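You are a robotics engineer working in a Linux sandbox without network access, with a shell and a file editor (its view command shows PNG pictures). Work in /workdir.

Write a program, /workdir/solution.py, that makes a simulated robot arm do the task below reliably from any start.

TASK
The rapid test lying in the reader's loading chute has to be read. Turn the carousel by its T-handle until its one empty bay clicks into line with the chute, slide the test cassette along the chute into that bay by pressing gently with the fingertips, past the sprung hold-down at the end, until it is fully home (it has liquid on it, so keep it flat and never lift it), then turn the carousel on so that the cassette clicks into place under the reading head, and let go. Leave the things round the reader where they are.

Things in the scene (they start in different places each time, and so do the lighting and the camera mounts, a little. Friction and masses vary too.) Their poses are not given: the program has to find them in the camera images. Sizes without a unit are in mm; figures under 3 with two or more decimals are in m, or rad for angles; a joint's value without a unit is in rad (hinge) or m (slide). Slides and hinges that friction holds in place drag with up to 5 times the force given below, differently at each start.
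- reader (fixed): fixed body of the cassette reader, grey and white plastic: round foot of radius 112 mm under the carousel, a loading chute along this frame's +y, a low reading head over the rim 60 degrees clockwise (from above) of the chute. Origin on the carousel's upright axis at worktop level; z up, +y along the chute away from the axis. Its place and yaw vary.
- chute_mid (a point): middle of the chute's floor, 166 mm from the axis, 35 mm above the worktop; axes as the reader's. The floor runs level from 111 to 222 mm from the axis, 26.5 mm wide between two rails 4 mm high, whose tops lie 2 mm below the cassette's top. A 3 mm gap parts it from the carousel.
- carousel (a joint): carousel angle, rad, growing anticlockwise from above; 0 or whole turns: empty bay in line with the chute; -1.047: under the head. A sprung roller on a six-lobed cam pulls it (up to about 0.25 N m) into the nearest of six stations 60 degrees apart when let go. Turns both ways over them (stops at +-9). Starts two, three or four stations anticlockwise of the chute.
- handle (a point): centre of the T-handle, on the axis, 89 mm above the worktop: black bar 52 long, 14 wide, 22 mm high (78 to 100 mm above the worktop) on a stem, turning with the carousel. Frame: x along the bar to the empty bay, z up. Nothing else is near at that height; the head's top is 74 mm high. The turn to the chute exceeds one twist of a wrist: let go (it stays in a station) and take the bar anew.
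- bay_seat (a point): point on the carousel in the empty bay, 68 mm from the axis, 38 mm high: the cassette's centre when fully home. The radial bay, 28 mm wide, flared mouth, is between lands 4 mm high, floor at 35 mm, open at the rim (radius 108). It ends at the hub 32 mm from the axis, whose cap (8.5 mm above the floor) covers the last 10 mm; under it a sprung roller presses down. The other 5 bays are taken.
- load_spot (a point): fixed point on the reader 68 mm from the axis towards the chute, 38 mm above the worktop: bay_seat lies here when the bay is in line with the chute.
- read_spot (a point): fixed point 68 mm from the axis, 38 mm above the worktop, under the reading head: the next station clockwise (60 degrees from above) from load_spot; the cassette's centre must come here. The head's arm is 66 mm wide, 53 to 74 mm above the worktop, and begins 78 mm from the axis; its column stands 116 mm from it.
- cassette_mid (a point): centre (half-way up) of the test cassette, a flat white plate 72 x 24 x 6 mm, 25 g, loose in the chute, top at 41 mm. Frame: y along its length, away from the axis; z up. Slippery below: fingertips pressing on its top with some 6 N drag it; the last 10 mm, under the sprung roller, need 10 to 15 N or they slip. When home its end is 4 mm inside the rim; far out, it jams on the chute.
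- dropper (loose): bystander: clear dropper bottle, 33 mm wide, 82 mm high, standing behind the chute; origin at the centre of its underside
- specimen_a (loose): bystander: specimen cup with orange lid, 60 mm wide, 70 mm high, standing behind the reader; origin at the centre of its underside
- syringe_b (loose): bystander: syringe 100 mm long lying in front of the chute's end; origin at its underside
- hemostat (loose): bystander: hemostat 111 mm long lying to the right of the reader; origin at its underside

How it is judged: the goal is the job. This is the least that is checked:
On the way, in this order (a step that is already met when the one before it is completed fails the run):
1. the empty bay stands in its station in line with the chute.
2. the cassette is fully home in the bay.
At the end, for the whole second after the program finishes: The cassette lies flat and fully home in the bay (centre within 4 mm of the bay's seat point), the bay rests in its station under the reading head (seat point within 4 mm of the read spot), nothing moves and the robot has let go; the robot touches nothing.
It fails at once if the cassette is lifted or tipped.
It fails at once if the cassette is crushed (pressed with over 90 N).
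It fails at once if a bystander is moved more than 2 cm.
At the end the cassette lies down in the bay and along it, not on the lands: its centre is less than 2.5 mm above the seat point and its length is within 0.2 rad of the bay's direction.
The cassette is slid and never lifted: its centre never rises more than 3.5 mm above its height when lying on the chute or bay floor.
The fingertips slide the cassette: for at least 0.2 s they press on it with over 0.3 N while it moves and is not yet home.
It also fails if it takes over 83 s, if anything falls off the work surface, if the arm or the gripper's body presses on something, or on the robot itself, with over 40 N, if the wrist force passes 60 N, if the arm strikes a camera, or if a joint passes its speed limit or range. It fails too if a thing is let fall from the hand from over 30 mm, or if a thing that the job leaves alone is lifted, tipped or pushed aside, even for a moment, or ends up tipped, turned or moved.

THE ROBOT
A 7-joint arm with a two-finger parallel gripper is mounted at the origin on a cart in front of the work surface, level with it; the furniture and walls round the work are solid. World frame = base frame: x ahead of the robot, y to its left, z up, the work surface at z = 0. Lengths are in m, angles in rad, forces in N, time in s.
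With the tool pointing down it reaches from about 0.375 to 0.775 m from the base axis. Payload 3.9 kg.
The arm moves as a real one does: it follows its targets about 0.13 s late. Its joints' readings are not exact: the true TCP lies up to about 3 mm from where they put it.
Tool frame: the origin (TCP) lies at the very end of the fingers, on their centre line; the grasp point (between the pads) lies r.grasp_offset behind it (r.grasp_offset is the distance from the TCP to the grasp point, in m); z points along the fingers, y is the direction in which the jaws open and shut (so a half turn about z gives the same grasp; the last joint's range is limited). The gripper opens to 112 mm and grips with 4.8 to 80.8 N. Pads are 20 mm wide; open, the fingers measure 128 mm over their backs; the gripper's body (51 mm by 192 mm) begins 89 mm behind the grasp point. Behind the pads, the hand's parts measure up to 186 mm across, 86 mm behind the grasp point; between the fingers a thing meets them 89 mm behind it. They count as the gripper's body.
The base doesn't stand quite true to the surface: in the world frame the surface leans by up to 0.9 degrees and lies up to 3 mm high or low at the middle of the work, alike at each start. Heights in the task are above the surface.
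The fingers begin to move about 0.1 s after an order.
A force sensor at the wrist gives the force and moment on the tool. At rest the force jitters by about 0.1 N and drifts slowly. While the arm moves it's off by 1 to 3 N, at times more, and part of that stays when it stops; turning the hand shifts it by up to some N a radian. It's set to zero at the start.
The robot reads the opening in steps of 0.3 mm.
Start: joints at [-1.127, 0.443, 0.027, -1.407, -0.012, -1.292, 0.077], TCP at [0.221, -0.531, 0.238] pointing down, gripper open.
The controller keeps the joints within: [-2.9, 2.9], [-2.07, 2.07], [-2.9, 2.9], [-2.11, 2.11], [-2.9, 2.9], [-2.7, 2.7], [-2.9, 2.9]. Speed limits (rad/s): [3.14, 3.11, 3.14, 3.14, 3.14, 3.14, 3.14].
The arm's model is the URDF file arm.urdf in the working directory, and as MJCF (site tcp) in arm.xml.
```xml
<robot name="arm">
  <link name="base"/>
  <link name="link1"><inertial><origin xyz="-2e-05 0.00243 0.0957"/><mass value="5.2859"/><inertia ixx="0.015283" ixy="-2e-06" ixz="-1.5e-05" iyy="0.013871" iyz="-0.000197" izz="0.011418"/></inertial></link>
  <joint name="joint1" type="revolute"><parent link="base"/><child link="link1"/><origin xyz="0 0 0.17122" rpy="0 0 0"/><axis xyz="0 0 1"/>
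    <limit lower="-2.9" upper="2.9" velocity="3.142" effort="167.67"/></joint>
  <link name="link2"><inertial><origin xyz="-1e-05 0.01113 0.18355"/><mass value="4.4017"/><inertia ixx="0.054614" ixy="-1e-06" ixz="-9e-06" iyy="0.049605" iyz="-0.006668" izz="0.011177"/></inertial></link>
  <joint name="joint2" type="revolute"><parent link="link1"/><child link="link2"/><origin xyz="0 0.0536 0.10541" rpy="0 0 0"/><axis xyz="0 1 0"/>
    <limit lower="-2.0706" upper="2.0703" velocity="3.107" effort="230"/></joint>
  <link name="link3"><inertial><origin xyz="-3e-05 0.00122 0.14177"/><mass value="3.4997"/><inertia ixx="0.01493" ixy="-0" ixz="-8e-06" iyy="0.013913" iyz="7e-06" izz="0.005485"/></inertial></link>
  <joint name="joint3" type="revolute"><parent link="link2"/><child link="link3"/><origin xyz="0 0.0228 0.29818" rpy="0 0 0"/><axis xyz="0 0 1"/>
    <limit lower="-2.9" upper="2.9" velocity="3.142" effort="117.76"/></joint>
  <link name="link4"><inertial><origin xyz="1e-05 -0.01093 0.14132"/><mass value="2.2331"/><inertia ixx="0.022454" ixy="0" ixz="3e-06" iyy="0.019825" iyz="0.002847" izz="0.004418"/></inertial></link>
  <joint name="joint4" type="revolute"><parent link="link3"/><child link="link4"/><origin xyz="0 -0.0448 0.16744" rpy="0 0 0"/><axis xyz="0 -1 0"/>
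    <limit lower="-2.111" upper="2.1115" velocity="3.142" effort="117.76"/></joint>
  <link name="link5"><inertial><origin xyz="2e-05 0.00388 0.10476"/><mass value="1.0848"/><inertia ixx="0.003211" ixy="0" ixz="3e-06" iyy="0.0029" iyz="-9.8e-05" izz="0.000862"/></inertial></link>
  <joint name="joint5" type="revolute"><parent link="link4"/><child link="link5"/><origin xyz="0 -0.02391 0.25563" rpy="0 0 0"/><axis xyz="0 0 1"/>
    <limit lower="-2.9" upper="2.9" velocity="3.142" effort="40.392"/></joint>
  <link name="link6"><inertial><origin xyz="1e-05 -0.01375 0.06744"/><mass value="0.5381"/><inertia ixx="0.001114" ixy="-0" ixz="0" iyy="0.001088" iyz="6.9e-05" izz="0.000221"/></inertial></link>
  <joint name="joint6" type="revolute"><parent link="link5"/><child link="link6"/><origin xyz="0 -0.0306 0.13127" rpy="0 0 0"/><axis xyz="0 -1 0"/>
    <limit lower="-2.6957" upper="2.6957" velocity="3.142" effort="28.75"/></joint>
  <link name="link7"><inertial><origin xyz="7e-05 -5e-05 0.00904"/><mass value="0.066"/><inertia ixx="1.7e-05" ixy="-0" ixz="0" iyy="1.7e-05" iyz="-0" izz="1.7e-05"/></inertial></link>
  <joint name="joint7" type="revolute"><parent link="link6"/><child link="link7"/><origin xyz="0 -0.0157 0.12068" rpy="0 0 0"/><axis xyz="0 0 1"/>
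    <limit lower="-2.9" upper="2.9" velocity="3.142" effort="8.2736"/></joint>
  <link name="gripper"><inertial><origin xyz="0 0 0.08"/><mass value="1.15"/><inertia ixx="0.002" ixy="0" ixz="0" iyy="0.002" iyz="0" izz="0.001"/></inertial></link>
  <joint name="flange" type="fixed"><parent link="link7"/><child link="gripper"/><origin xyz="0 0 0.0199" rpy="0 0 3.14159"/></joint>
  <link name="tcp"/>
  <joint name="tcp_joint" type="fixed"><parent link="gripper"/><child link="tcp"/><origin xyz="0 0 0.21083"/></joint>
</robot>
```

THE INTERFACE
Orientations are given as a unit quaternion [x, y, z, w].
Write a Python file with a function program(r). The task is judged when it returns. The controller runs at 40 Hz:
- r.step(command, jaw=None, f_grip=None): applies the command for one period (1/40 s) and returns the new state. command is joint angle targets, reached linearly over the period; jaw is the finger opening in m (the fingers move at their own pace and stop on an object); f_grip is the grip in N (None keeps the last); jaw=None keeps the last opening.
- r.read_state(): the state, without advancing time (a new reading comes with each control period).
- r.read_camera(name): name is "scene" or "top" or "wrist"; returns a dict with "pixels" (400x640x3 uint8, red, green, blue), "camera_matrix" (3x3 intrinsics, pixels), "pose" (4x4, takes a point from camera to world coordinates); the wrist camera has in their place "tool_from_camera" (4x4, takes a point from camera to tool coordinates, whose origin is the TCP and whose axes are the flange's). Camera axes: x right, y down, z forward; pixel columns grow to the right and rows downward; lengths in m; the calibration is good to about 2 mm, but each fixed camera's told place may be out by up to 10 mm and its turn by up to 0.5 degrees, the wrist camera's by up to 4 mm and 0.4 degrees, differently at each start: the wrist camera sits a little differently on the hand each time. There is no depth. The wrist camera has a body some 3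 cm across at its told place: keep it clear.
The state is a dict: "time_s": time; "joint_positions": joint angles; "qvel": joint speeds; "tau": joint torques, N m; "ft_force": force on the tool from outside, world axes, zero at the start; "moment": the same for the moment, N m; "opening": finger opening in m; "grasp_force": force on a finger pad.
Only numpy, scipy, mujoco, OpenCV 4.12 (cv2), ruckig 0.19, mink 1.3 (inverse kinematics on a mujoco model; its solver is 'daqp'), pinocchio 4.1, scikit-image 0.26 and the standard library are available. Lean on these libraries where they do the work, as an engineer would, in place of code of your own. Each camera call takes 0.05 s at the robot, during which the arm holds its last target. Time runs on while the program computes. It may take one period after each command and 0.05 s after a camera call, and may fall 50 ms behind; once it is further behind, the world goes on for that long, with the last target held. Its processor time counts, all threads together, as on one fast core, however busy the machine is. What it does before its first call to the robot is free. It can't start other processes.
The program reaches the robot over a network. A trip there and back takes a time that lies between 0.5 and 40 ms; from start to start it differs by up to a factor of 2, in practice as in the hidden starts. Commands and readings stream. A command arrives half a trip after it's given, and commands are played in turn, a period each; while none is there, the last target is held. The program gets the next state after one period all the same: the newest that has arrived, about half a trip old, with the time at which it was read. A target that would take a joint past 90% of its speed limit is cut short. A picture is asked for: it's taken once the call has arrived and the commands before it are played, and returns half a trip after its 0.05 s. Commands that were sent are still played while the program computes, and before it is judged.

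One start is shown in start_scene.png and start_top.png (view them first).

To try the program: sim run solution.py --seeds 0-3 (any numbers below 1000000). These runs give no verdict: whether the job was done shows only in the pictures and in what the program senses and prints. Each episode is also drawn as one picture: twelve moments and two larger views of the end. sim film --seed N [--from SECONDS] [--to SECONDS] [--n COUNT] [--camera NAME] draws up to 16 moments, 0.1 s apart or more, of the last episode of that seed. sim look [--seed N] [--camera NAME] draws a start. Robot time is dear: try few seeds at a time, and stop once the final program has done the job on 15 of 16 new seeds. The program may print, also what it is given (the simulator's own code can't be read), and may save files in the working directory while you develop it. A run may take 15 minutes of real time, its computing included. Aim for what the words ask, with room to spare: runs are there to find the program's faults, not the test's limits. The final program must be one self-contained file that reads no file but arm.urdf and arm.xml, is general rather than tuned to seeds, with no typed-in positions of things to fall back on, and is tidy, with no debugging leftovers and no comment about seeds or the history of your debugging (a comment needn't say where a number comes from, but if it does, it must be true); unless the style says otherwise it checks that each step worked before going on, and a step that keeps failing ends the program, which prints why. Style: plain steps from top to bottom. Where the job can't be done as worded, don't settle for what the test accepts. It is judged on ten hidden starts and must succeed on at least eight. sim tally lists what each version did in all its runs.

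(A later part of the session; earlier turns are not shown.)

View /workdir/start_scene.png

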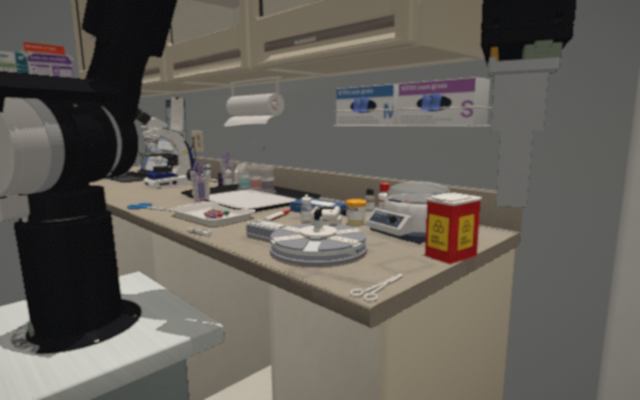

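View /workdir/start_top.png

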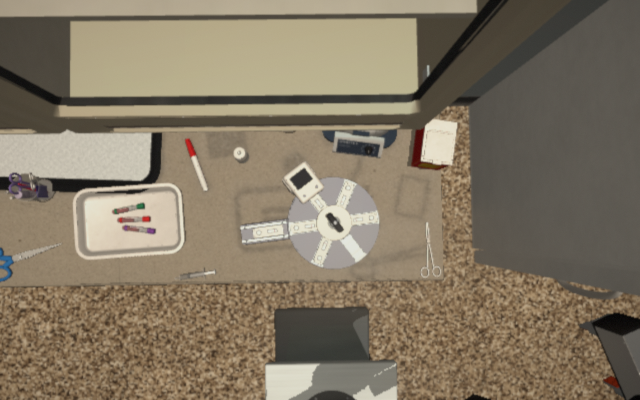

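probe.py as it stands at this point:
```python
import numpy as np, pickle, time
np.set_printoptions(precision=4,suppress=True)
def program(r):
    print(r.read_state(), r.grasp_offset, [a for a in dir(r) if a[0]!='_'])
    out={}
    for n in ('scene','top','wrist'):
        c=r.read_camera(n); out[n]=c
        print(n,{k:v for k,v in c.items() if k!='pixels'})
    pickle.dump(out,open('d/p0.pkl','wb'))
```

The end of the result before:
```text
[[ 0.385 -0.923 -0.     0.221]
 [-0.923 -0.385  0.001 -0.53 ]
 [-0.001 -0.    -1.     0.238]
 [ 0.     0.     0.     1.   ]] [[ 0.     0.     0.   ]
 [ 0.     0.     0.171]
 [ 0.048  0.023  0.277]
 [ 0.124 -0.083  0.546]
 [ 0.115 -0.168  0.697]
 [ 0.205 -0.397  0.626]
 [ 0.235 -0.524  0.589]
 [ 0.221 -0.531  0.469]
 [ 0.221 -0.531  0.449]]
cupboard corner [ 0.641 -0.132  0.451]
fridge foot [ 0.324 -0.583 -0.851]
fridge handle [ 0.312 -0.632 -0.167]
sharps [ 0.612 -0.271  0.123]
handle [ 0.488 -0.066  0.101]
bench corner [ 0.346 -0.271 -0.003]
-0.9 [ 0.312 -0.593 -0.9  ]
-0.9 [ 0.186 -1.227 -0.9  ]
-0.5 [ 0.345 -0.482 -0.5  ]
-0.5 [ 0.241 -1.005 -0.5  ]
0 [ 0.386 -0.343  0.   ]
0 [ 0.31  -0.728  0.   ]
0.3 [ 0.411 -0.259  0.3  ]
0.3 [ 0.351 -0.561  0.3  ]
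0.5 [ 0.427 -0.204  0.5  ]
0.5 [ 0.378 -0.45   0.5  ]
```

```bash
cd /workdir; cat > base.py <<'E'
import cv2
import mink
import mujoco
import numpy as np
import ruckig
from scipy import ndimage, optimize
from scipy.spatial.transform import Rotation

cv2.setNumThreads(1)
DT = 1 / 40


def direction(angle):
    return np.array([np.cos(angle), np.sin(angle), 0.0])


class Arm:
    def __init__(self, r):
        self.r = r
        self.model = mujoco.MjModel.from_xml_path("arm.xml")
        self.data = mujoco.MjData(self.model)
        self.config = mink.Configuration(self.model)
        self.task = mink.FrameTask("tcp", "site", position_cost=1.0, orientation_cost=0.5)
        self.posture = mink.PostureTask(self.model, cost=[0, 0, 0.02, 0, 0, 0, 0])
        self.posture.set_target(np.zeros(7))
        self.state = r.read_state()
        self.q = np.array(self.state["joint_positions"])
        T = self.fk(self.q)
        self.pose = np.append(T[:3, 3], np.arctan2(T[1, 0], T[0, 0]))

    def fk(self, q):
        self.data.qpos[:] = q
        mujoco.mj_kinematics(self.model, self.data)
        T = np.eye(4)
        T[:3, :3] = self.data.site_xmat[0].reshape(3, 3)
        T[:3, 3] = self.data.site_xpos[0]
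        return T

    def step(self, pose, **grip):
        R = Rotation.from_euler("xz", [np.pi, pose[3]]).as_matrix()
        self.task.set_target(mink.SE3.from_rotation_and_translation(mink.SO3.from_matrix(R), np.array(pose[:3])))
        self.config.update(self.q)
        for _ in range(2):
            v = mink.solve_ik(self.config, [self.task], 1.0, "daqp", damping=1e-6)
            self.config.integrate_inplace(v, 1.0)
        self.q = self.config.q.copy()
        self.pose = np.array(pose, float)
        self.state = self.r.step(self.q, **grip)

    def wait(self, seconds, **grip):
        for _ in range(round(seconds / DT)):
            self.step(self.pose, **grip)

    def path(self, goal, speed, turn):
        otg, inp, out = ruckig.Ruckig(4, DT), ruckig.InputParameter(4), ruckig.OutputParameter(4)
        inp.current_position, inp.target_position = list(self.pose), list(goal)
        inp.max_velocity = [speed] * 3 + [turn]
        inp.max_acceleration = [0.6] * 3 + [4.0]
        inp.max_jerk = [4.0] * 3 + [25.0]
        inp.synchronization = ruckig.Synchronization.Phase
        result = ruckig.Result.Working
        while result == ruckig.Result.Working:
            result = otg.update(inp, out)
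            yield np.array(out.new_position)
            out.pass_to_input(inp)

    def move(self, goal, speed=0.25, turn=1.6, **grip):
        for pose in self.path(goal, speed, turn):
            self.step(pose, **grip)
E
cat > top.py <<'E'

def rectify(shot, height, origin, scale, size):
    K, T = shot["camera_matrix"], np.linalg.inv(shot["pose"])
    plane = np.array([[scale, 0, origin[0]], [0, scale, origin[1]], [0, 0, height], [0, 0, 1]])
    grey = cv2.cvtColor(shot["pixels"], cv2.COLOR_RGB2GRAY).astype(np.float32)
    return cv2.warpPerspective(grey, K @ T[:3] @ plane, size, flags=cv2.INTER_LINEAR | cv2.WARP_INVERSE_MAP)

def find_axis(shot):
    origin, scale = np.array([0.2, -0.5]), 0.002
    img = rectify(shot, 0.04, origin, scale, (350, 500))
    y, x = np.mgrid[-55:56, -55:56] * scale
    rad, ang = np.hypot(x, y), np.arctan2(y, x)
    ring = (rad > 0.048) & (rad < 0.104)
    def corr(k): return cv2.filter2D(img, -1, (k / ring.sum()).astype(np.float32))
    six = corr(ring * np.cos(6 * ang)) + 1j * corr(ring * np.sin(6 * ang))
    twelve = corr(ring * np.cos(12 * ang)) + 1j * corr(ring * np.sin(12 * ang))
    mean = corr(ring); sd = np.sqrt(np.maximum(cv2.filter2D(img**2,-1,(ring/ring.sum()).astype(np.float32))-mean**2,0))
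    score = (abs(six) + np.real(twelve * np.exp(-2j * np.angle(six)))) / (sd + 3)
    i, j = np.unravel_index(score.argmax(), score.shape)
    return origin + scale * np.array([j, i]), np.angle(six[i, j]) / 6, score
E
cat base.py top.py > lib.py
python3 - <<'E'
from lib import *
import pickle
o=pickle.load(open('d/p0.pkl','rb'))['top']
for i in range(1,7):
    o['pixels']=cv2.imread(f'pics/look_{i}.png')[...,::-1].copy()
    c,a,s=find_axis(o); m=s.max(); ii,jj=np.unravel_index(s.argmax(),s.shape); s[ii-20:ii+20,jj-20:jj+20]=0
    print(c,np.degrees(a),m,s.max())
E
cat lib.py > probe.py; cat >> probe.py <<'E'
import pickle,time
np.set_printoptions(precision=4,suppress=True)
def program(r):
    a=Arm(r); top=r.read_camera('top'); c,ang,_=find_axis(top); print(c,ang)
    shots=[top]
    def snap():
        a.wait(0.5); s=r.read_camera('wrist'); a.wait(0.05); s['T']=a.fk(a.state['joint_positions']); s['pose']=s['T']@s['tool_from_camera']; shots.append(s); print(a.state['time_s'],a.pose,s['T'][:3,3],a.q,a.state['ft_force'])
    a.move([0.27,-0.40,0.22,a.pose[3]+.1])
    a.move([c[0]-0.035,c[1]+0.04,0.16,0]); snap()
    a.move([c[0]-0.02,c[1]+0.0,0.125,0]); snap()
    a.move([c[0]-0.02,c[1]+0.13,0.125,0],jaw=0); snap()
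    a.move([c[0],c[1]+0.04,0.125,np.pi/2],jaw=0.11); snap()
    a.move([c[0],c[1]+0.0,0.125,-np.pi/2],jaw=0.11); snap()
    pickle.dump(shots,open(f'd/s{int(c[0]*1000)}_{int(c[1]*1000)}.pkl','wb'))
E
```

```text
[ 0.478 -0.06 ] -22.790333 0.7336895 0.3709526
[ 0.492 -0.018] -28.867537 0.67675817 0.3627813
[ 0.484 -0.054] -28.621094 0.69518083 0.328519
[0.466 0.   ] 15.486864 0.725915 0.34711462
[0.438 0.   ] -21.964952 0.6932418 0.36108667
[0.468 0.016] 15.811308 0.7020288 0.35438424
```

```bash
cd /workdir; sim run probe.py --seeds 1; python3 -c "
import pickle,cv2,numpy as np,glob
s=pickle.load(open(glob.glob('d/s*.pkl')[0],'rb'))
ims=[x['pixels'][...,::-1] for x in s]
cv2.imwrite('m.png',np.vstack([np.hstack(ims[i:i+2]) for i in (0,2,4)]))
cv2.imwrite('m2.png',cv2.resize(ims[2],None,fx=2.5,fy=2.5,interpolation=cv2.INTER_CUBIC))"
```

View /workdir/m.png

View /workdir/m2.png

```text
seed 1: ran (13.44 s)
  peaks (forces smoothed over 0.04 s; joint_speed as a share of its limit): {'wrist_N': 1.24, 'joint_speed': 0.54}
  printed:
    [ 0.478 -0.06 ] -0.39776635
    3.8583 [ 0.443 -0.02   0.16   0.   ] [ 0.4429 -0.02    0.16  ] [-0.3525  0.1958  0.4677 -1.9903 -0.1059 -0.9787  0.1667] [ 0.8778  2.8032 -0.1928]
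    5.1583 [ 0.458 -0.06   0.125 -0.   ] [ 0.4578 -0.0601  0.1245] [-0.4034  0.2822  0.4395 -1.9866 -0.1513 -0.904   0.1148] [0.9088 2.4788 0.1856]
    6.8667 [0.458 0.07  0.125 0.   ] [0.458  0.0698 0.125 ] [-0.1795  0.2795  0.5112 -1.997  -0.1722 -0.9066  0.4218] [1.0817 2.6269 0.009 ]
    9.0167 [ 0.478  -0.02    0.125   1.5708] [ 0.4783 -0.0199  0.1251] [-0.5673  0.3014  0.7617 -2.0049 -0.2581 -0.9317 -1.2432] [-1.999   4.1812 -0.1065]
    12.1417 [ 0.478  -0.06    0.125  -1.5708] [ 0.4777 -0.06    0.125 ] [-0.1514  0.3535  0.136  -1.8702 -0.0589 -0.9218  1.5828] [-0.7783 -0.3393 -0.0642]
seed 1 drawn, picture: /workdir/pics/film_2_1.png
1 run
```

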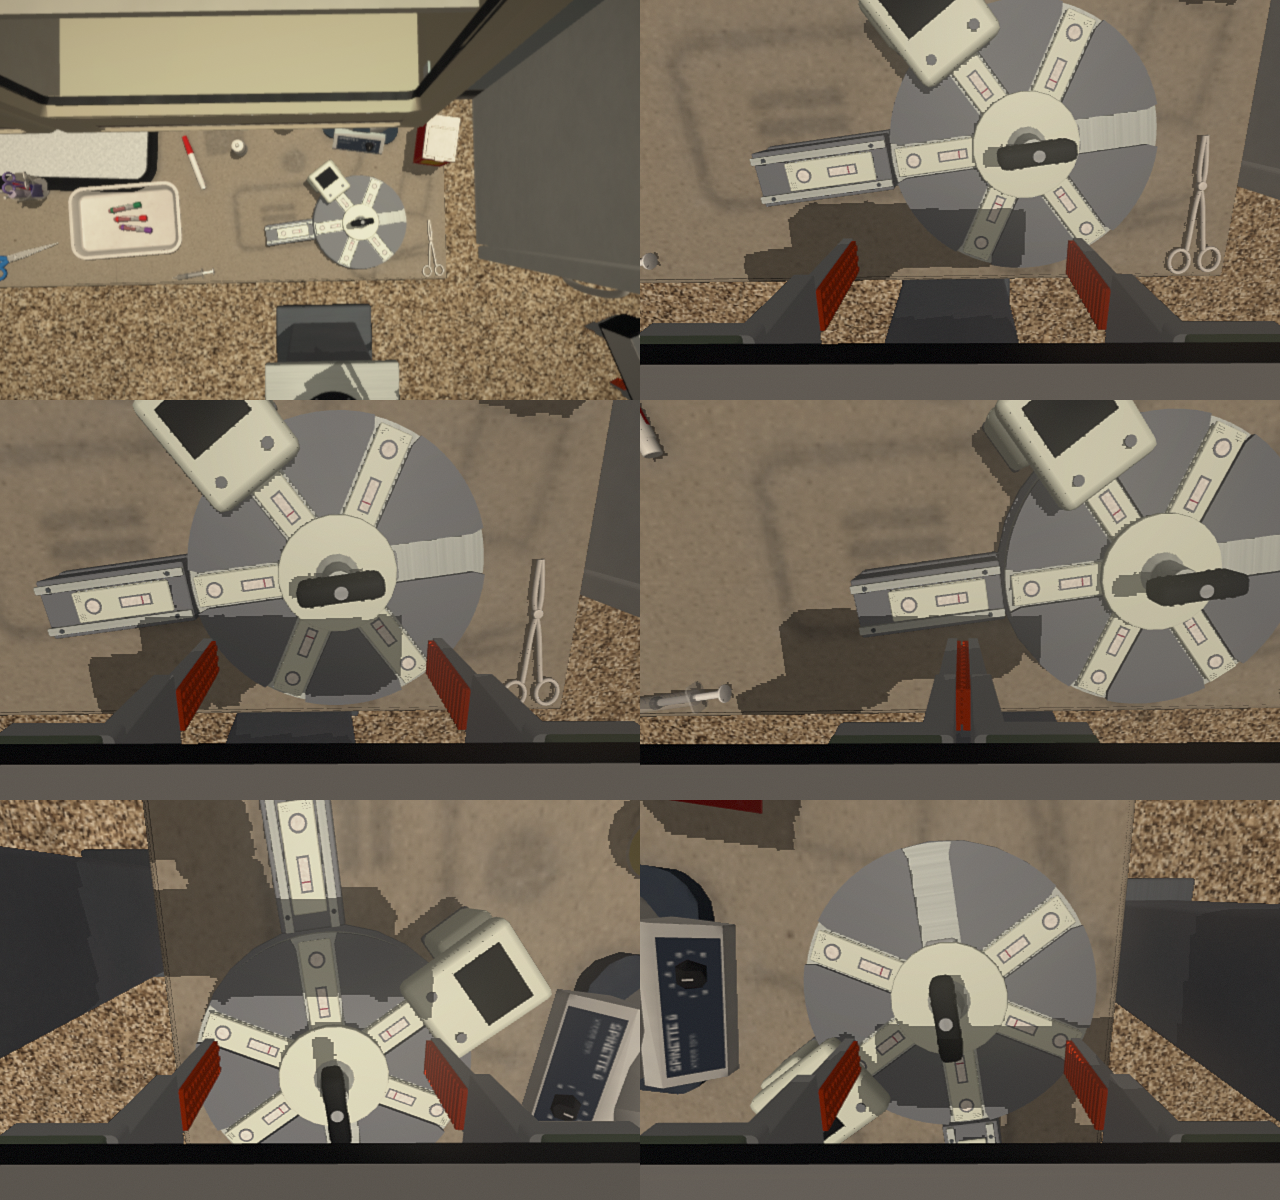

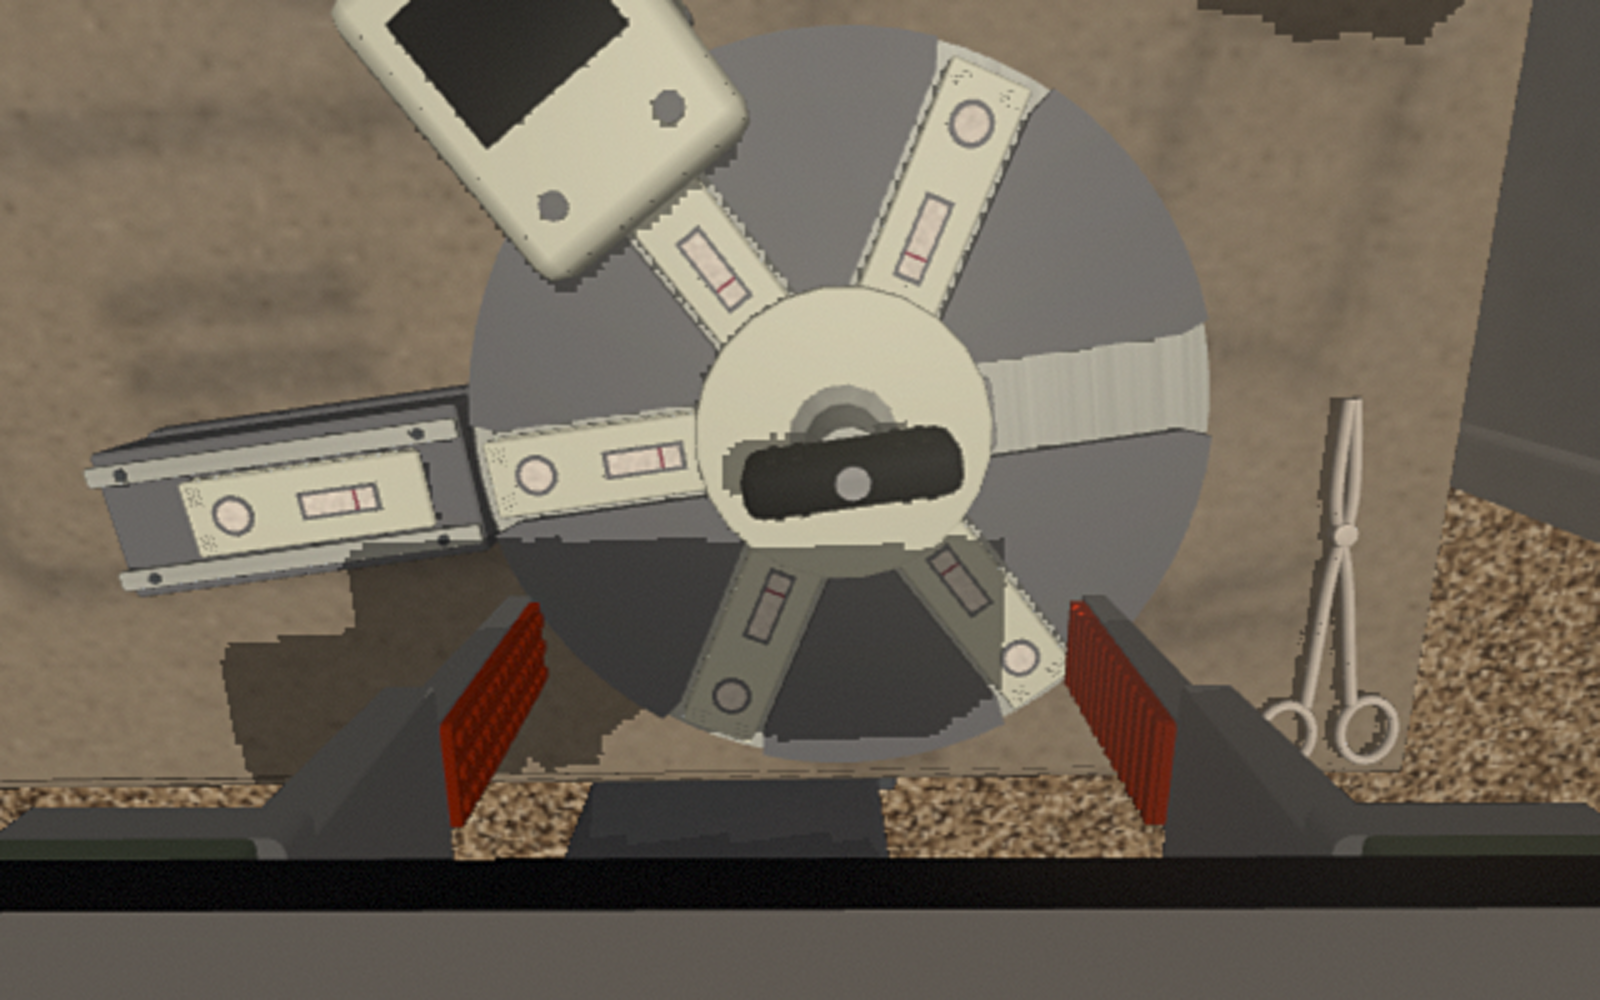

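```bash
cd /workdir; cat > v.py <<'E'
from lib import *
import pickle,glob
S=pickle.load(open(glob.glob('d/s*.pkl')[0],'rb'))
out=[]
for s in S[1:]:
    o=np.array([0.36,-0.18]); sc=0.0005
    im=rectify(s,0.041,o,sc,(480,720))
    L=np.log(im+8)
    bh=cv2.morphologyEx(L,cv2.MORPH_BLACKHAT,cv2.getStructuringElement(cv2.MORPH_ELLIPSE,(7,7)))
    y,x=np.mgrid[-20:21,-20:21]*.5
    best=[]
    for R in(5,5.5,6,6.5,7):
        t=np.exp(-(np.hypot(x,y)-R)**2/2/.6**2).astype('f4')
        m=cv2.matchTemplate(bh,t,cv2.TM_CCOEFF_NORMED);best.append(m.max())
        if R==6: mm=m
    print(np.round(best,2))
    from skimage.feature import peak_local_max
    for i,j in peak_local_max(mm,min_distance=20,num_peaks=9): print('  ',(o+sc*np.array([j+20,i+20]))*1000,mm[i,j])
    out.append(np.vstack([im,np.clip(bh*400,0,255)]))
cv2.imwrite('m.png',np.hstack(out[:4]))
E
python3 v.py
```

View /workdir/m.png

```text
[0.81 0.97 0.82 0.45 0.38]
   [400.  -34.5] 0.8205281
   [460. 114.] 0.7945182
   [ 413.5 -125. ] 0.78328055
   [472.5  22.5] 0.77427524
   [ 570. -102.] 0.7013917
   [475.5 -81. ] 0.3928965
   [566.   78.5] 0.36357278
   [556. -37.] 0.36049432
   [529.5  77. ] 0.34764224
[0.79 0.98 0.85 0.47 0.4 ]
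   [459.  114.5] 0.84582925
   [399. -34.] 0.816198
   [471.5  22.5] 0.8067906
   [ 412.5 -125. ] 0.74570215
   [ 569.5 -102.5] 0.6870975
   [539.  87.] 0.41767213
   [468.5 -72. ] 0.41329393
   [465. -46.] 0.41106224
   [555.  -36.5] 0.33956912
[0.78 0.97 0.81 0.44 0.45]
   [460.  112.5] 0.81309044
   [473.   20.5] 0.8029297
   [400.5 -36.5] 0.76321566
   [ 414. -127.] 0.74692976
   [ 571. -103.] 0.70288867
   [ 470.5 -110.5] 0.41329944
   [532.5  86. ] 0.40050668
   [483. -91.] 0.38155782
   [414.   6.] 0.3805346
[0.81 0.98 0.78 0.49 0.45]
   [472.   16.5] 0.7846194
   [399.5 -40.5] 0.76991147
   [459.5 108.5] 0.7661977
   [ 412.5 -131. ] 0.6717595
   [ 570. -107.] 0.6239534
   [554.   31.5] 0.45266503
   [395.5 -18.5] 0.37686455
   [494. -14.] 0.35092977
   [522.5  81.5] 0.35084754
[0.79 0.98 0.78 0.44 0.36]
   [ 417.5 -124.5] 0.78486687
   [476.5  23.5] 0.7709264
   [ 574.5 -102. ] 0.7393552
   [404.  -33.5] 0.6599722
   [562.  -11.5] 0.41204417
   [481.5  -3. ] 0.34713238
   [493.5 -46. ] 0.3291917
   [388.  -50.5] 0.3289741
   [505.  -45.5] 0.32008716
[ WARN:0@2.936] global loadsave.cpp:1063 imwrite_ Unsupported depth image for selected encoder is fallbacked to CV_8U.
```

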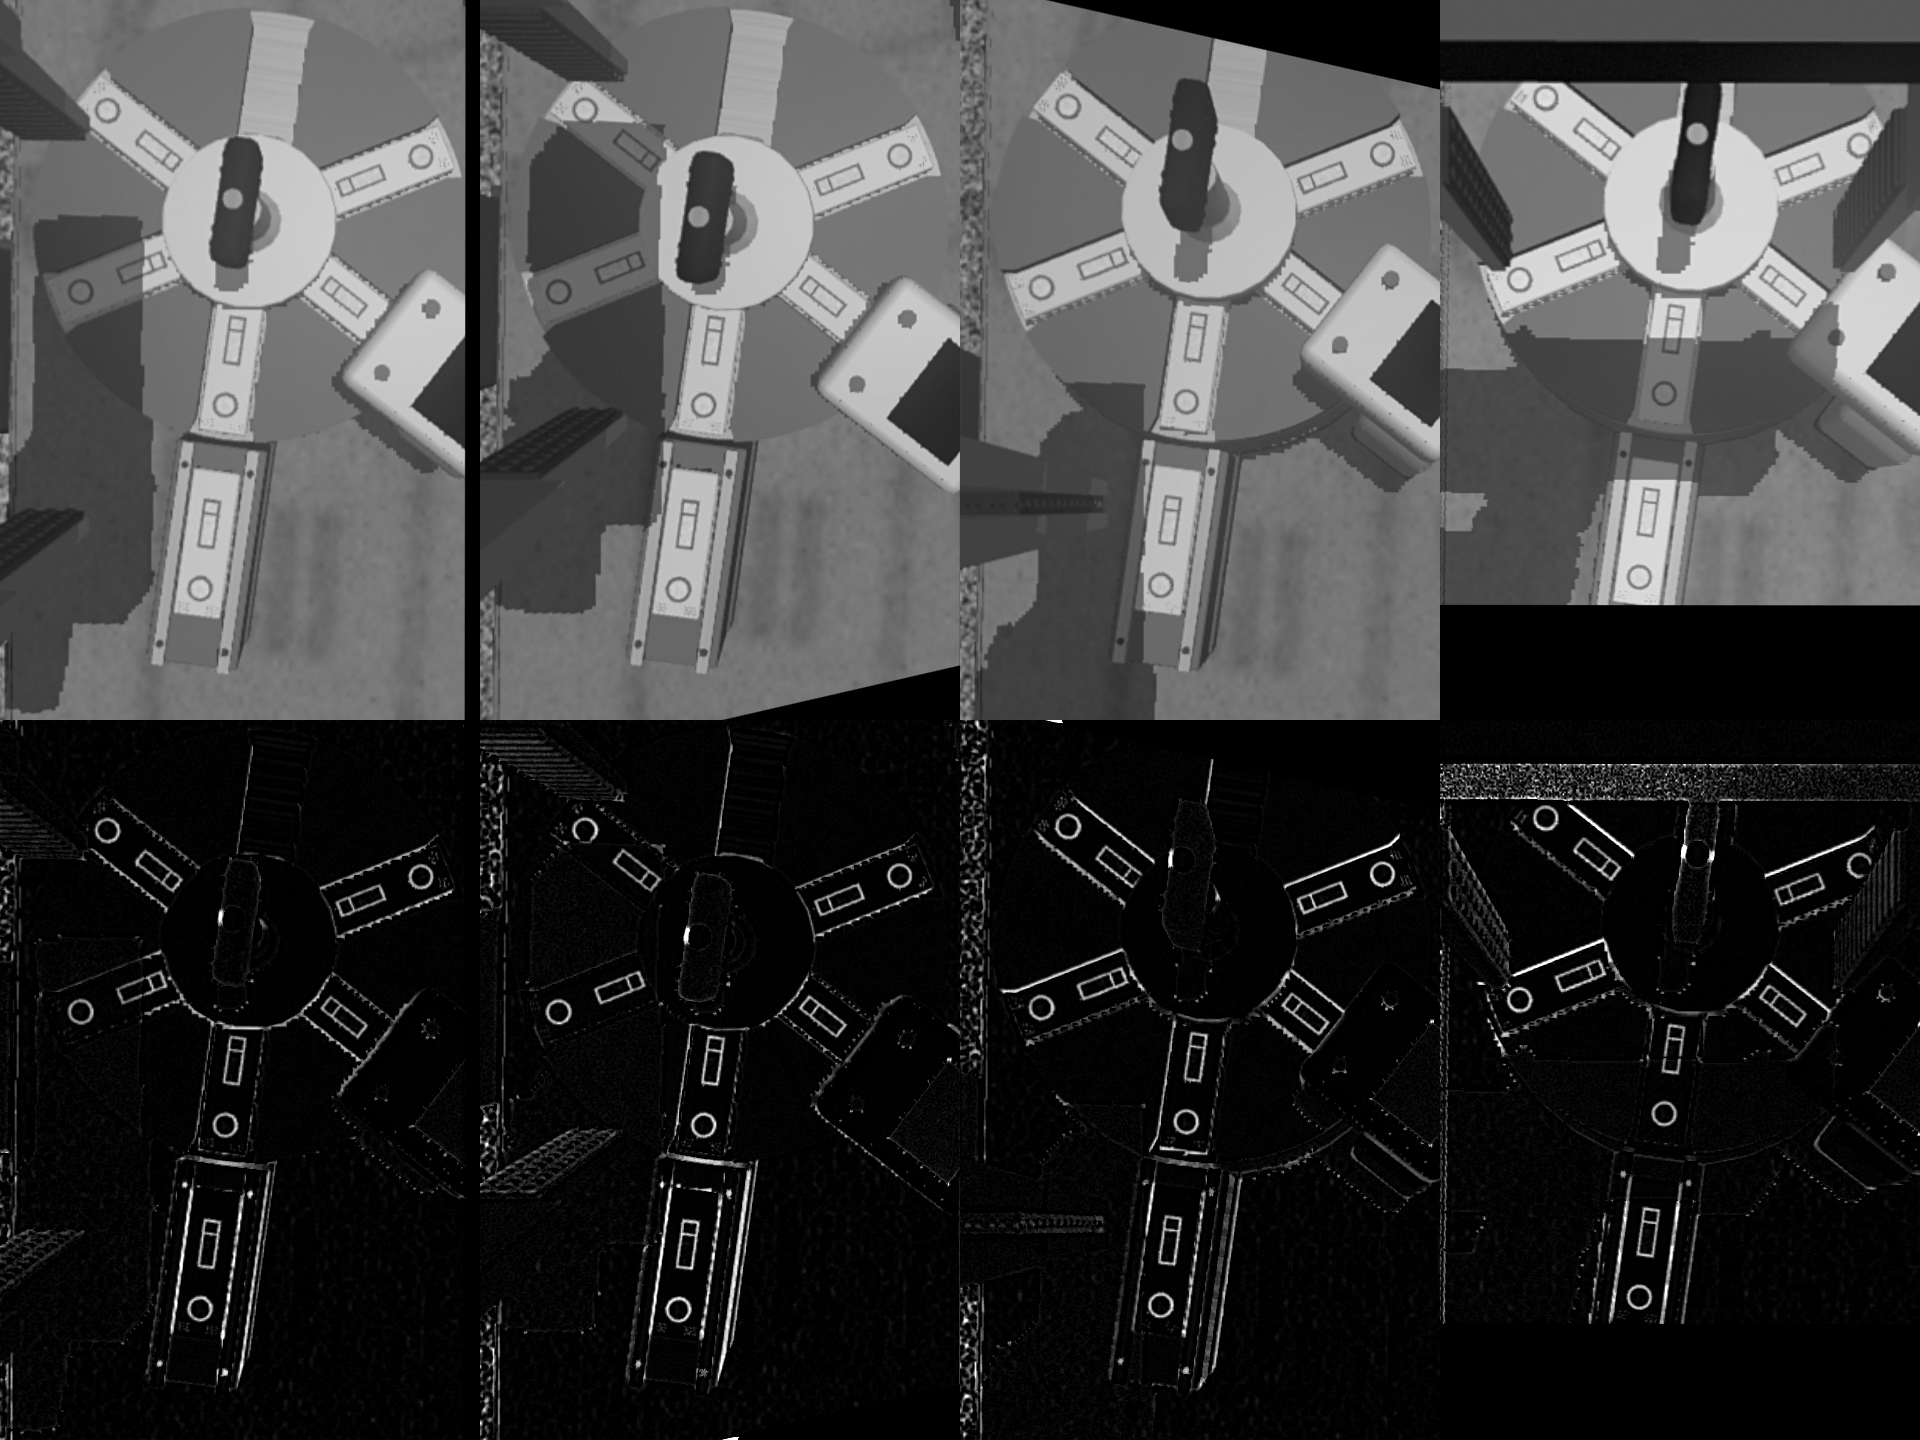

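```bash
cd /workdir; cat > solution.py <<'E'
"""Load the rapid test into the reader's carousel and turn it under the reading head.

Points in the plane of the worktop are complex numbers, x + iy in the world frame.
The hand always points down, so its pose is [x, y, z, yaw of the tool's x axis].
Stations are counted anticlockwise from the chute (0); the head is at station 5.
"""
from dataclasses import dataclass

import cv2
import mink
import mujoco
import numpy as np
import ruckig
from scipy.spatial.transform import Rotation
from skimage.feature import peak_local_max

cv2.setNumThreads(1)

DT = 1 / 40
STATION = np.pi / 3
HEAD_STATION = 5

# The reader and the cassettes
CASSETTE_TOP = 0.041
HANDLE_TOP = 0.100
HEAD_TOP = 0.074
SEAT_RADIUS = 0.068      # axis to the centre of a cassette that is home
WELL_OFFSET = 0.022      # cassette's centre to its sample well, outwards
WELL_RING = 0.0055       # radius of the dark ring round the well
PRESS_OFFSET = 0.009     # cassette's centre to the dry patch between window and well
ROLLER_ZONE = 0.016      # the last 10 mm, with a lead for the force to build up

# The hand
LOOK_HEIGHT = 0.150
CLEAR_HEIGHT = 0.120
GRASP_HEIGHT = 0.083
HANDLE_JAW = 0.045
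HANDLE_GRIP = 50.0
WRIST_RANGE = 2.7
SLIDE_FORCE = 7.0
ROLLER_FORCE = 13.0
FORCE_GUARD = 35.0

# The checks
STATION_TOLERANCE = np.radians(1.5)
HOME_TOLERANCE = 0.0015
TRIES = 3


class Failure(Exception):
    """A step that did not work; the message says why."""


def wrap(angle):
    return (angle + np.pi) % (2 * np.pi) - np.pi


def unit(angle):
    return np.exp(1j * angle)


def hand_pose(point, z, yaw):
    return np.array([point.real, point.imag, z, yaw])


# ---------------------------------------------------------------- the arm

class Arm:
    def __init__(self, r):
        self.r = r
        self.model = mujoco.MjModel.from_xml_path("arm.xml")
        self.config = mink.Configuration(self.model)
        self.reach = mink.FrameTask("tcp", "site", position_cost=1.0, orientation_cost=0.5)
        self.elbow_up = mink.PostureTask(self.model, cost=[0, 0, 0.01, 0, 0, 0, 0])
        self.elbow_up.set_target(np.zeros(7))
        self.limits = [mink.ConfigurationLimit(self.model)]
        self.state = r.read_state()
        self.q = np.array(self.state["joint_positions"])
        tool = self.measured_tool()
        self.pose = np.append(tool[:3, 3], np.arctan2(tool[1, 0], tool[0, 0]))

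    @property
    def force(self):
        return np.array(self.state["ft_force"])

    def measured_tool(self):
        self.config.update(np.array(self.state["joint_positions"]))
        return self.config.get_transform_frame_to_world("tcp", "site").as_matrix()

    def step(self, pose, **gripper):
        """Command a hand pose for one period."""
        self.pose = np.array(pose)
        down = mink.SO3.from_matrix(Rotation.from_euler("xz", [np.pi, pose[3]]).as_matrix())
        self.reach.set_target(mink.SE3.from_rotation_and_translation(down, self.pose[:3]))
        self.config.update(self.q)
        for _ in range(2):
            change = mink.solve_ik(self.config, [self.reach, self.elbow_up], 1.0, "daqp",
                                   damping=1e-5, limits=self.limits)
            self.config.integrate_inplace(change, 1.0)
        self.q = self.config.q
        self.state = self.r.step(self.q, **gripper)

    def wait(self, seconds, **gripper):
        for _ in range(round(seconds / DT)):
            self.step(self.pose, **gripper)

    def resting_force(self):
        readings = []
        for _ in range(6):
            self.step(self.pose)
            readings.append(self.force)
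        return np.mean(readings, axis=0)

    def path(self, goal, speed=0.25, turn_rate=1.6):
        """The poses, a period apart, of a smooth straight move to the goal."""
        planner = ruckig.Ruckig(4, DT)
        now, then = ruckig.InputParameter(4), ruckig.OutputParameter(4)
        now.current_position, now.target_position = list(self.pose), list(goal)
        now.max_velocity = [speed] * 3 + [turn_rate]
        now.max_acceleration = [0.6] * 3 + [4.0]
        now.max_jerk = [4.0] * 3 + [25.0]
        now.synchronization = ruckig.Synchronization.Phase
        result = ruckig.Result.Working
        while result == ruckig.Result.Working:
            result = planner.update(now, then)
            yield np.array(then.new_position)
            then.pass_to_input(now)

    def move(self, goal, speed=0.25, guard=20.0, **gripper):
        """Move through free space; stop if the hand meets something."""
        start = self.force
        for pose in self.path(goal, speed):
            self.step(pose, **gripper)
            if np.linalg.norm(self.force - start) > guard:
                raise Failure("the hand met something on its way")

    def move_to_height(self, z, speed=0.25, **options):
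        self.move([*self.pose[:2], z, self.pose[3]], speed, **options)

    def rise(self):
        if self.pose[2] < CLEAR_HEIGHT:
            self.move_to_height(CLEAR_HEIGHT, guard=np.inf)

    def wrist_angle(self, yaw):
        """The last joint's angle if the hand were turned to this yaw where it is."""
        return self.q[6] - (yaw - self.pose[3])

    def wrist_picture(self):
        self.wait(0.4)
        shot = self.r.read_camera("wrist")
        self.step(self.pose)
        return {**shot, "pose": self.measured_tool() @ shot["tool_from_camera"]}


# ---------------------------------------------------------------- the pictures

def plan_view(shot, centre, height, half_width, pixel):
    """The picture, in grey, as seen from straight above on a level plane: x along the
    columns, y down the rows. Also returns a function from (row, column) to the point."""
    corner = centre - half_width * (1 + 1j)
    plane = np.array([[pixel, 0, corner.real], [0, pixel, corner.imag], [0, 0, height], [0, 0, 1]])
    to_picture = shot["camera_matrix"] @ np.linalg.inv(shot["pose"])[:3] @ plane
    grey = cv2.cvtColor(shot["pixels"], cv2.COLOR_RGB2GRAY).astype(np.float32)
    size = round(2 * half_width / pixel) + 1
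    view = cv2.warpPerspective(grey, to_picture, (size, size),
                               flags=cv2.INTER_LINEAR | cv2.WARP_INVERSE_MAP)
    return view, lambda row, column: corner + pixel * (column + 1j * row)


def brightness(shot, points, height):
    """Mean grey level of the picture at these points."""
    world = np.stack([points.real, points.imag, np.full(len(points), height), np.ones(len(points))])
    u, v, w = shot["camera_matrix"] @ np.linalg.inv(shot["pose"])[:3] @ world
    return shot["pixels"][np.clip(np.rint(v / w).astype(int), 0, 399),
                          np.clip(np.rint(u / w).astype(int), 0, 639)].mean()


def offsets(half_count, pixel):
    """A square grid of points about zero."""
    rows, columns = np.mgrid[-half_count:half_count + 1, -half_count:half_count + 1]
    return pixel * (columns + 1j * rows)


def find_reader(shot):
    """Rough axis and chute direction from the top camera: the bays make six bright
    spokes; the chute's holds a white cassette, with the head's dark screen next to it."""
    pixel = 0.002
    below_camera = complex(*shot["pose"][:2, 3])
    view, point_at = plan_view(shot, below_camera, CASSETTE_TOP, 0.4, pixel)
    grid = offsets(55, pixel)
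    band = (abs(grid) > 0.048) & (abs(grid) < 0.104)

    def band_mean(image, weight=1.0):
        return cv2.filter2D(image, -1, (band * weight / band.sum()).astype(np.float32))

    def harmonic(n):
        wave = unit(n * np.angle(grid))
        return band_mean(view, wave.real) + 1j * band_mean(view, wave.imag)

    six, twelve = harmonic(6), harmonic(12)
    spread = np.sqrt(np.maximum(band_mean(view ** 2) - band_mean(view) ** 2, 0))
    score = (abs(six) + (twelve * unit(-2 * np.angle(six))).real) / (spread + 3)
    best = np.unravel_index(score.argmax(), score.shape)
    if score[best] < 0.45:
        raise Failure("the top camera does not show the carousel")
    axis = point_at(*best)

    def chute_score(angle):
        cassette = axis + unit(angle) * np.linspace(0.150, 0.180, 9)
        screen = axis + unit(angle - STATION) * np.linspace(0.112, 0.128, 9)
        return brightness(shot, cassette, CASSETTE_TOP) - 2 * brightness(shot, screen, HEAD_TOP)

    spokes = np.angle(six[best]) / 6 + STATION * np.arange(6)
    return axis, wrap(max(spokes, key=chute_score))


def find_wells(shot, centre):
    """Centres of the cassettes' sample wells. Thin dark lines are picked out of the
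    picture's logarithm, so that they look alike in light and in shadow."""
    pixel, half = 0.0005, 18
    view, point_at = plan_view(shot, centre, CASSETTE_TOP, 0.24, pixel)
    lines = cv2.morphologyEx(np.log(view + 8), cv2.MORPH_BLACKHAT,
                             cv2.getStructuringElement(cv2.MORPH_ELLIPSE, (7, 7)))
    ring = np.exp(-0.5 * ((abs(offsets(half, pixel)) - WELL_RING) / 0.0006) ** 2)
    match = cv2.matchTemplate(lines, ring.astype(np.float32), cv2.TM_CCOEFF_NORMED)
    peaks = peak_local_max(match, min_distance=20, threshold_abs=0.65)
    return point_at(peaks[:, 0] + half, peaks[:, 1] + half)


@dataclass
class View:
    """What one wrist picture shows of the reader."""
    axis: complex
    top: float         # height of the cassettes' tops
    skew: float        # the carousel's angle from the nearest station
    taken: set         # stations with a cassette's well in sight
    bar: int           # the handle's bar lies along this station and the one opposite
    to_home: float     # how far the outermost cassette in line with the chute is from home


def read_view(shot, axis, chute):
    """Fit the hexagon of wells, given the axis and the chute's direction roughly."""
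    wells = find_wells(shot, axis)
    well_radius = SEAT_RADIUS + WELL_OFFSET
    stations = np.rint(np.angle((wells - axis) / unit(chute)) / STATION).astype(int) % 6
    expected = well_radius * unit(chute + STATION * stations)
    in_bay = abs(wells - axis - expected) < 0.025
    fixed = in_bay & (stations != 0)
    if fixed.sum() < 3:
        raise Failure("the wrist camera shows too few of the carousel's cassettes")
    similarity, centre = np.polyfit(expected[fixed], wells[fixed], 1)
    if abs(centre + similarity * expected[fixed] - wells[fixed]).max() > 0.002:
        raise Failure("the cassettes in the wrist picture do not fit the carousel")

    # The hexagon's apparent size tells its true distance from the camera.
    scale = abs(similarity)
    camera, camera_z = complex(*shot["pose"][:2, 3]), shot["pose"][2, 3]
    axis = camera + (centre - camera) / scale
    top = camera_z - (camera_z - CASSETTE_TOP) / scale
    skew = np.angle(similarity)

    local = (wells - centre) / scale / unit(chute)
    in_line = local.real[(abs(local.imag) < 0.012) & (local.real > 0)]
    to_home = in_line.max() - well_radius if len(in_line) else np.nan

    along_bar = np.concatenate([np.linspace(-0.022, -0.012, 8), np.linspace(0.012, 0.022, 8)])
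    bar = min(range(3), key=lambda n: brightness(
        shot, axis + along_bar * unit(chute + skew + n * STATION), top + HANDLE_TOP - CASSETTE_TOP))
    return View(axis, top, skew, set(stations[in_bay].tolist()), bar, to_home)


def empty_station(view):
    """The bar points to the empty bay; the head may hide the well at its own station."""
    free = [n for n in (view.bar, view.bar + 3) if n not in view.taken]
    if not free:
        raise Failure("no empty bay is in sight")
    return free[0]


# ---------------------------------------------------------------- the steps

@dataclass
class Reader:
    axis: complex
    chute: float       # direction from the axis along the chute
    rise: float = 0.0  # how much higher it stands than its nominal heights

    @property
    def facing(self):
        """The yaw, nearest to straight ahead, at which the jaws open along the chute."""
        return self.chute % np.pi - np.pi / 2


def look(arm, reader, turn=0.0):
    """Look at the reader from above, with the fingers shut to keep them out of the way."""
    yaw = reader.facing + turn
    arm.rise()
    arm.move(hand_pose(reader.axis - 0.03 * unit(yaw), LOOK_HEIGHT, yaw), jaw=0.0, f_grip=20.0)
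    for tries_left in reversed(range(TRIES)):
        try:
            return read_view(arm.wrist_picture(), reader.axis, reader.chute)
        except Failure:
            if not tries_left:
                raise
            arm.move(arm.pose + hand_pose(-0.008 * unit(yaw), 0.008, 0.0))


def leave_start(arm):
    """Draw the hand back along its x axis, away from the furniture beside it."""
    arm.move(arm.pose - hand_pose(0.14 * unit(arm.pose[3]), 0.0, 0.0))


def survey(arm, reader):
    """Measure the reader from two wrist angles. The error of the camera's mount turns
    with the hand and the reader does not, which tells the two apart."""
    turns = np.array([-2 * STATION, 0.0])
    views = [look(arm, reader, turn) for turn in turns]
    _, axis = np.polyfit(unit(turns), [view.axis for view in views], 1)
    chute = reader.chute + np.mean([view.skew for view in views])
    rise = np.mean([view.top for view in views]) - CASSETTE_TOP
    return Reader(axis, chute, rise)


def twist_handle(arm, reader, start, goal):
    """Take the bar and turn the carousel from angle start to angle goal, or to the last
    station on the way that the wrist reaches; then let go."""
    arm.move(hand_pose(reader.axis, CLEAR_HEIGHT, arm.pose[3]), jaw=HANDLE_JAW)
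    turn = wrap(goal - start)
    grasps = reader.chute + start + np.pi * np.arange(-4, 4)

    def wrist_need(yaw):
        return max(abs(arm.wrist_angle(yaw)), abs(arm.wrist_angle(yaw + turn)))

    while min(map(wrist_need, grasps)) > WRIST_RANGE:
        turn -= np.sign(turn) * STATION
    yaw = min(grasps, key=wrist_need)

    arm.move(hand_pose(reader.axis, CLEAR_HEIGHT, yaw))
    arm.move_to_height(GRASP_HEIGHT + reader.rise, speed=0.06, guard=10.0)
    arm.wait(0.2)
    zero = arm.resting_force()

    def follow(poses, **gripper):
        """Give way sideways to the handle, whose axis is fixed."""
        for pose in poses:
            load = (arm.force - zero)[:2]
            size = np.linalg.norm(load)
            if size > FORCE_GUARD:
                raise Failure("the handle binds")
            give = 1e-4 * DT * load * max(0.0, 1 - 4.0 / (size + 1e-9))
            arm.step([*(arm.pose[:2] + give), *pose[2:]], **gripper)

    try:
        follow([arm.pose] * round(0.7 / DT), jaw=0.0, f_grip=15.0)
        follow([arm.pose] * round(0.3 / DT), f_grip=HANDLE_GRIP)
        if 0.010 < arm.state["opening"] < 0.018:
            follow(arm.path(arm.pose + [0, 0, 0, turn], turn_rate=0.9))
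            follow([arm.pose] * round(0.4 / DT))
        else:
            print(f"missed the bar: the fingers stopped {1000 * arm.state['opening']:.1f} mm apart")
    finally:
        arm.wait(0.6, jaw=HANDLE_JAW)
    arm.rise()


def slide_cassette(arm, reader, to_home, roller_force):
    """Press on the cassette with the shut fingertips and drag it up to the hub."""
    outward = unit(reader.chute)
    home = reader.axis + (SEAT_RADIUS + PRESS_OFFSET) * outward
    top = CASSETTE_TOP + reader.rise
    arm.move(hand_pose(home + to_home * outward, CLEAR_HEIGHT, reader.facing), jaw=0.0, f_grip=20.0)
    arm.move_to_height(top + 0.009, speed=0.12, guard=10.0)
    arm.wait(0.3)
    zero = arm.resting_force()

    while (arm.force - zero)[2] < 2.0:
        if arm.pose[2] < top - 0.010:
            raise Failure("the fingertips did not meet the cassette")
        arm.step(arm.pose - [0, 0, 0.004 * DT, 0])

    def press(poses):
        """Follow the poses in the plane while the height regulates the force."""
        for pose in poses:
            load = arm.force - zero
            if np.linalg.norm(load) > FORCE_GUARD:
                raise Failure("the fingertips caught on something")
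            left = ((complex(*pose[:2]) - home) / outward).real
            wanted = np.interp(left, [ROLLER_ZONE - 0.004, ROLLER_ZONE], [roller_force, SLIDE_FORCE])
            climb = np.clip(1.5e-4 * (load[2] - wanted), -0.003, 0.005)
            arm.step([*pose[:2], arm.pose[2] + climb * DT, pose[3]])

    press([arm.pose] * round(1.0 / DT))
    if to_home > ROLLER_ZONE:
        press(arm.path(hand_pose(home + ROLLER_ZONE * outward, *arm.pose[2:]), speed=0.018))
    press(arm.path(hand_pose(home - 0.003 * outward, *arm.pose[2:]), speed=0.008))
    press([arm.pose] * round(0.3 / DT))
    arm.move_to_height(top + 0.010, speed=0.02, guard=np.inf)


def bring_bay_to_chute(arm, reader):
    for tries_left in reversed(range(TRIES + 1)):
        view = look(arm, reader)
        station = empty_station(view)
        print(f"empty bay at station {station}, {np.degrees(view.skew):+.1f} degrees")
        if station == 0 and abs(view.skew) < STATION_TOLERANCE:
            return view
        if not tries_left:
            raise Failure("the empty bay does not come into line with the chute")
        twist_handle(arm, reader, station * STATION + view.skew, 0.0)


def load_cassette(arm, reader, view):
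    for attempt in range(TRIES):
        if np.isnan(view.to_home):
            raise Failure("the cassette is not in sight")
        slide_cassette(arm, reader, view.to_home, ROLLER_FORCE + 2.0 * attempt)
        before, view = view, look(arm, reader)
        print(f"cassette slid from {1000 * before.to_home:.1f} to {1000 * view.to_home:.1f} mm from home")
        if abs(view.to_home) < HOME_TOLERANCE:
            return view
    raise Failure("the cassette does not go fully home")


def bring_bay_to_head(arm, reader, view):
    station = 0
    for _ in range(TRIES):
        twist_handle(arm, reader, station * STATION + view.skew, HEAD_STATION * STATION)
        view = look(arm, reader)
        station = {0: 0, 1: HEAD_STATION - 1, 2: HEAD_STATION}[view.bar]
        print(f"loaded bay at station {station}, {np.degrees(view.skew):+.1f} degrees")
        if station == HEAD_STATION and abs(view.skew) < STATION_TOLERANCE:
            return
    raise Failure("the cassette does not come under the reading head")


def program(r):
    arm = Arm(r)
    try:
        reader = Reader(*find_reader(r.read_camera("top")))
        leave_start(arm)
        reader = survey(arm, reader)
        view = bring_bay_to_chute(arm, reader)
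        view = load_cassette(arm, reader, view)
        bring_bay_to_head(arm, reader, view)
        print("done: the cassette is under the reading head")
    except Failure as why:
        print(f"stopped: {why}")
        arm.rise()
    arm.wait(0.3)
E
cat > wrap.py <<'E'

import pickle as _p
_prog=program
class _R:
    def __init__(s,r): s.r=r; s.log=[]; s.shots=[]
    def read_state(s): return s.r.read_state()
    def read_camera(s,n): return s.r.read_camera(n)
    def step(s,q,**k):
        st=s.r.step(q,**k); s.log.append((np.array(q),st)); return st
_rv=read_view; _sv=survey; _sh=[]
def read_view(shot,axis,chute):
    _sh.append((shot,axis,chute)); v=_rv(shot,axis,chute); print('   ',np.round(v.axis*1000,1),round(v.top*1000,1),round(np.degrees(v.skew),2),v.taken,v.bar,round(v.to_home*1000,1)); return v
def survey(a,rd):
    print(rd); x=_sv(a,rd); print(x); return x
def program(r):
    R=_R(r)
    try: _prog(R)
    finally:
        n=f'd/run_{int(_sh[0][1].real*1000)}_{int(_sh[0][1].imag*1000)}.pkl'; print(n)
        _p.dump((R.log,_sh),open(n,'wb'))
E
cat > t.py <<'E'
from solution import *
import pickle,glob,time
S=pickle.load(open(glob.glob('d/s*.pkl')[0],'rb'))
t=time.process_time();ax,ch=find_reader(S[0]);print(ax,np.degrees(ch),time.process_time()-t)
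for s in S[1:]:
    t=time.process_time();print(read_view(s,ax,ch),time.process_time()-t)
o=dict(S[0])
for i in range(1,7):
    o['pixels']=cv2.imread(f'pics/look_{i}.png')[...,::-1].copy(); a,c=find_reader(o);print(a,np.degrees(c))
# well radius by triangulation over the three views with the same yaw
from scipy.optimize import least_squares
W=[find_wells(s,ax) for s in S[1:4]]
for i,j in((0,1),(1,2),(0,2)):
  def res(z):
    P=[]
    for k in(i,j):
        c=complex(*S[k+1]['pose'][:2,3]);cz=S[k+1]['pose'][2,3];P.append(c+(W[k]-c)*(cz-z[0])/(cz-.041))
    d=np.array([p-P[1][abs(P[1]-p).argmin()] for p in P[0]]);return np.r_[d.real,d.imag]
  f=least_squares(res,[.041]);print(f.x,abs(f.fun).max())
E
python3 t.py
```

```text
(0.47906739032042545-0.06000757393317985j) 97.21322705138827 0.39422815600000005
View(axis=np.complex128(0.4857941593384732-0.06746938218270632j), top=np.float64(0.045787882678953895), skew=np.float64(0.020150888616679057), taken={0, 1, 2, 4}, bar=0, to_home=np.float64(0.09117640868277993)) 0.16062432199999988
View(axis=np.complex128(0.4855937334690714-0.06805616210965583j), top=np.float64(0.04630432725269912), skew=np.float64(0.01668302150772104), taken={0, 1, 2, 4}, bar=0, to_home=np.float64(0.0909348831612744)) 0.08085979799999965
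View(axis=np.complex128(0.48666719096358846-0.06716617471528857j), top=np.float64(0.04601954210203818), skew=np.float64(0.024506910111990274), taken={0, 1, 2, 4}, bar=0, to_home=np.float64(0.09066593583278212)) 0.08541768300000019
View(axis=np.complex128(0.4842961388497508-0.07178257649709838j), top=np.float64(0.04544950703113998), skew=np.float64(0.021743675762130765), taken={0, 1, 2, 4}, bar=0, to_home=np.float64(0.09123275876247622)) 0.09149471600000014
View(axis=np.complex128(0.4890906099873311-0.06913869519435366j), top=np.float64(0.04565726546383503), skew=np.float64(0.016343306888545007), taken={0, 1, 2, 4}, bar=0, to_home=np.float64(0.0006212156614710945)) 0.08878923599999977
(0.47906739032042545-0.06000757393317985j) 97.21322705138827
(0.49306739032042546-0.01800757393317981j) 91.14575315315979
(0.48506739032042545-0.05400757393317984j) 91.36496978211865
(0.46506739032042543-7.573933179849668e-06j) 75.52973281396628
(0.43906739032042547-7.573933179849668e-06j) 98.02327041147886
(0.46906739032042544+0.015992426066820165j) 75.80468037145785
[0.04421414] 0.0008510991522717032
[0.04478998] 0.0014798142654498525
[0.04543861] 0.0011509185276956657
```

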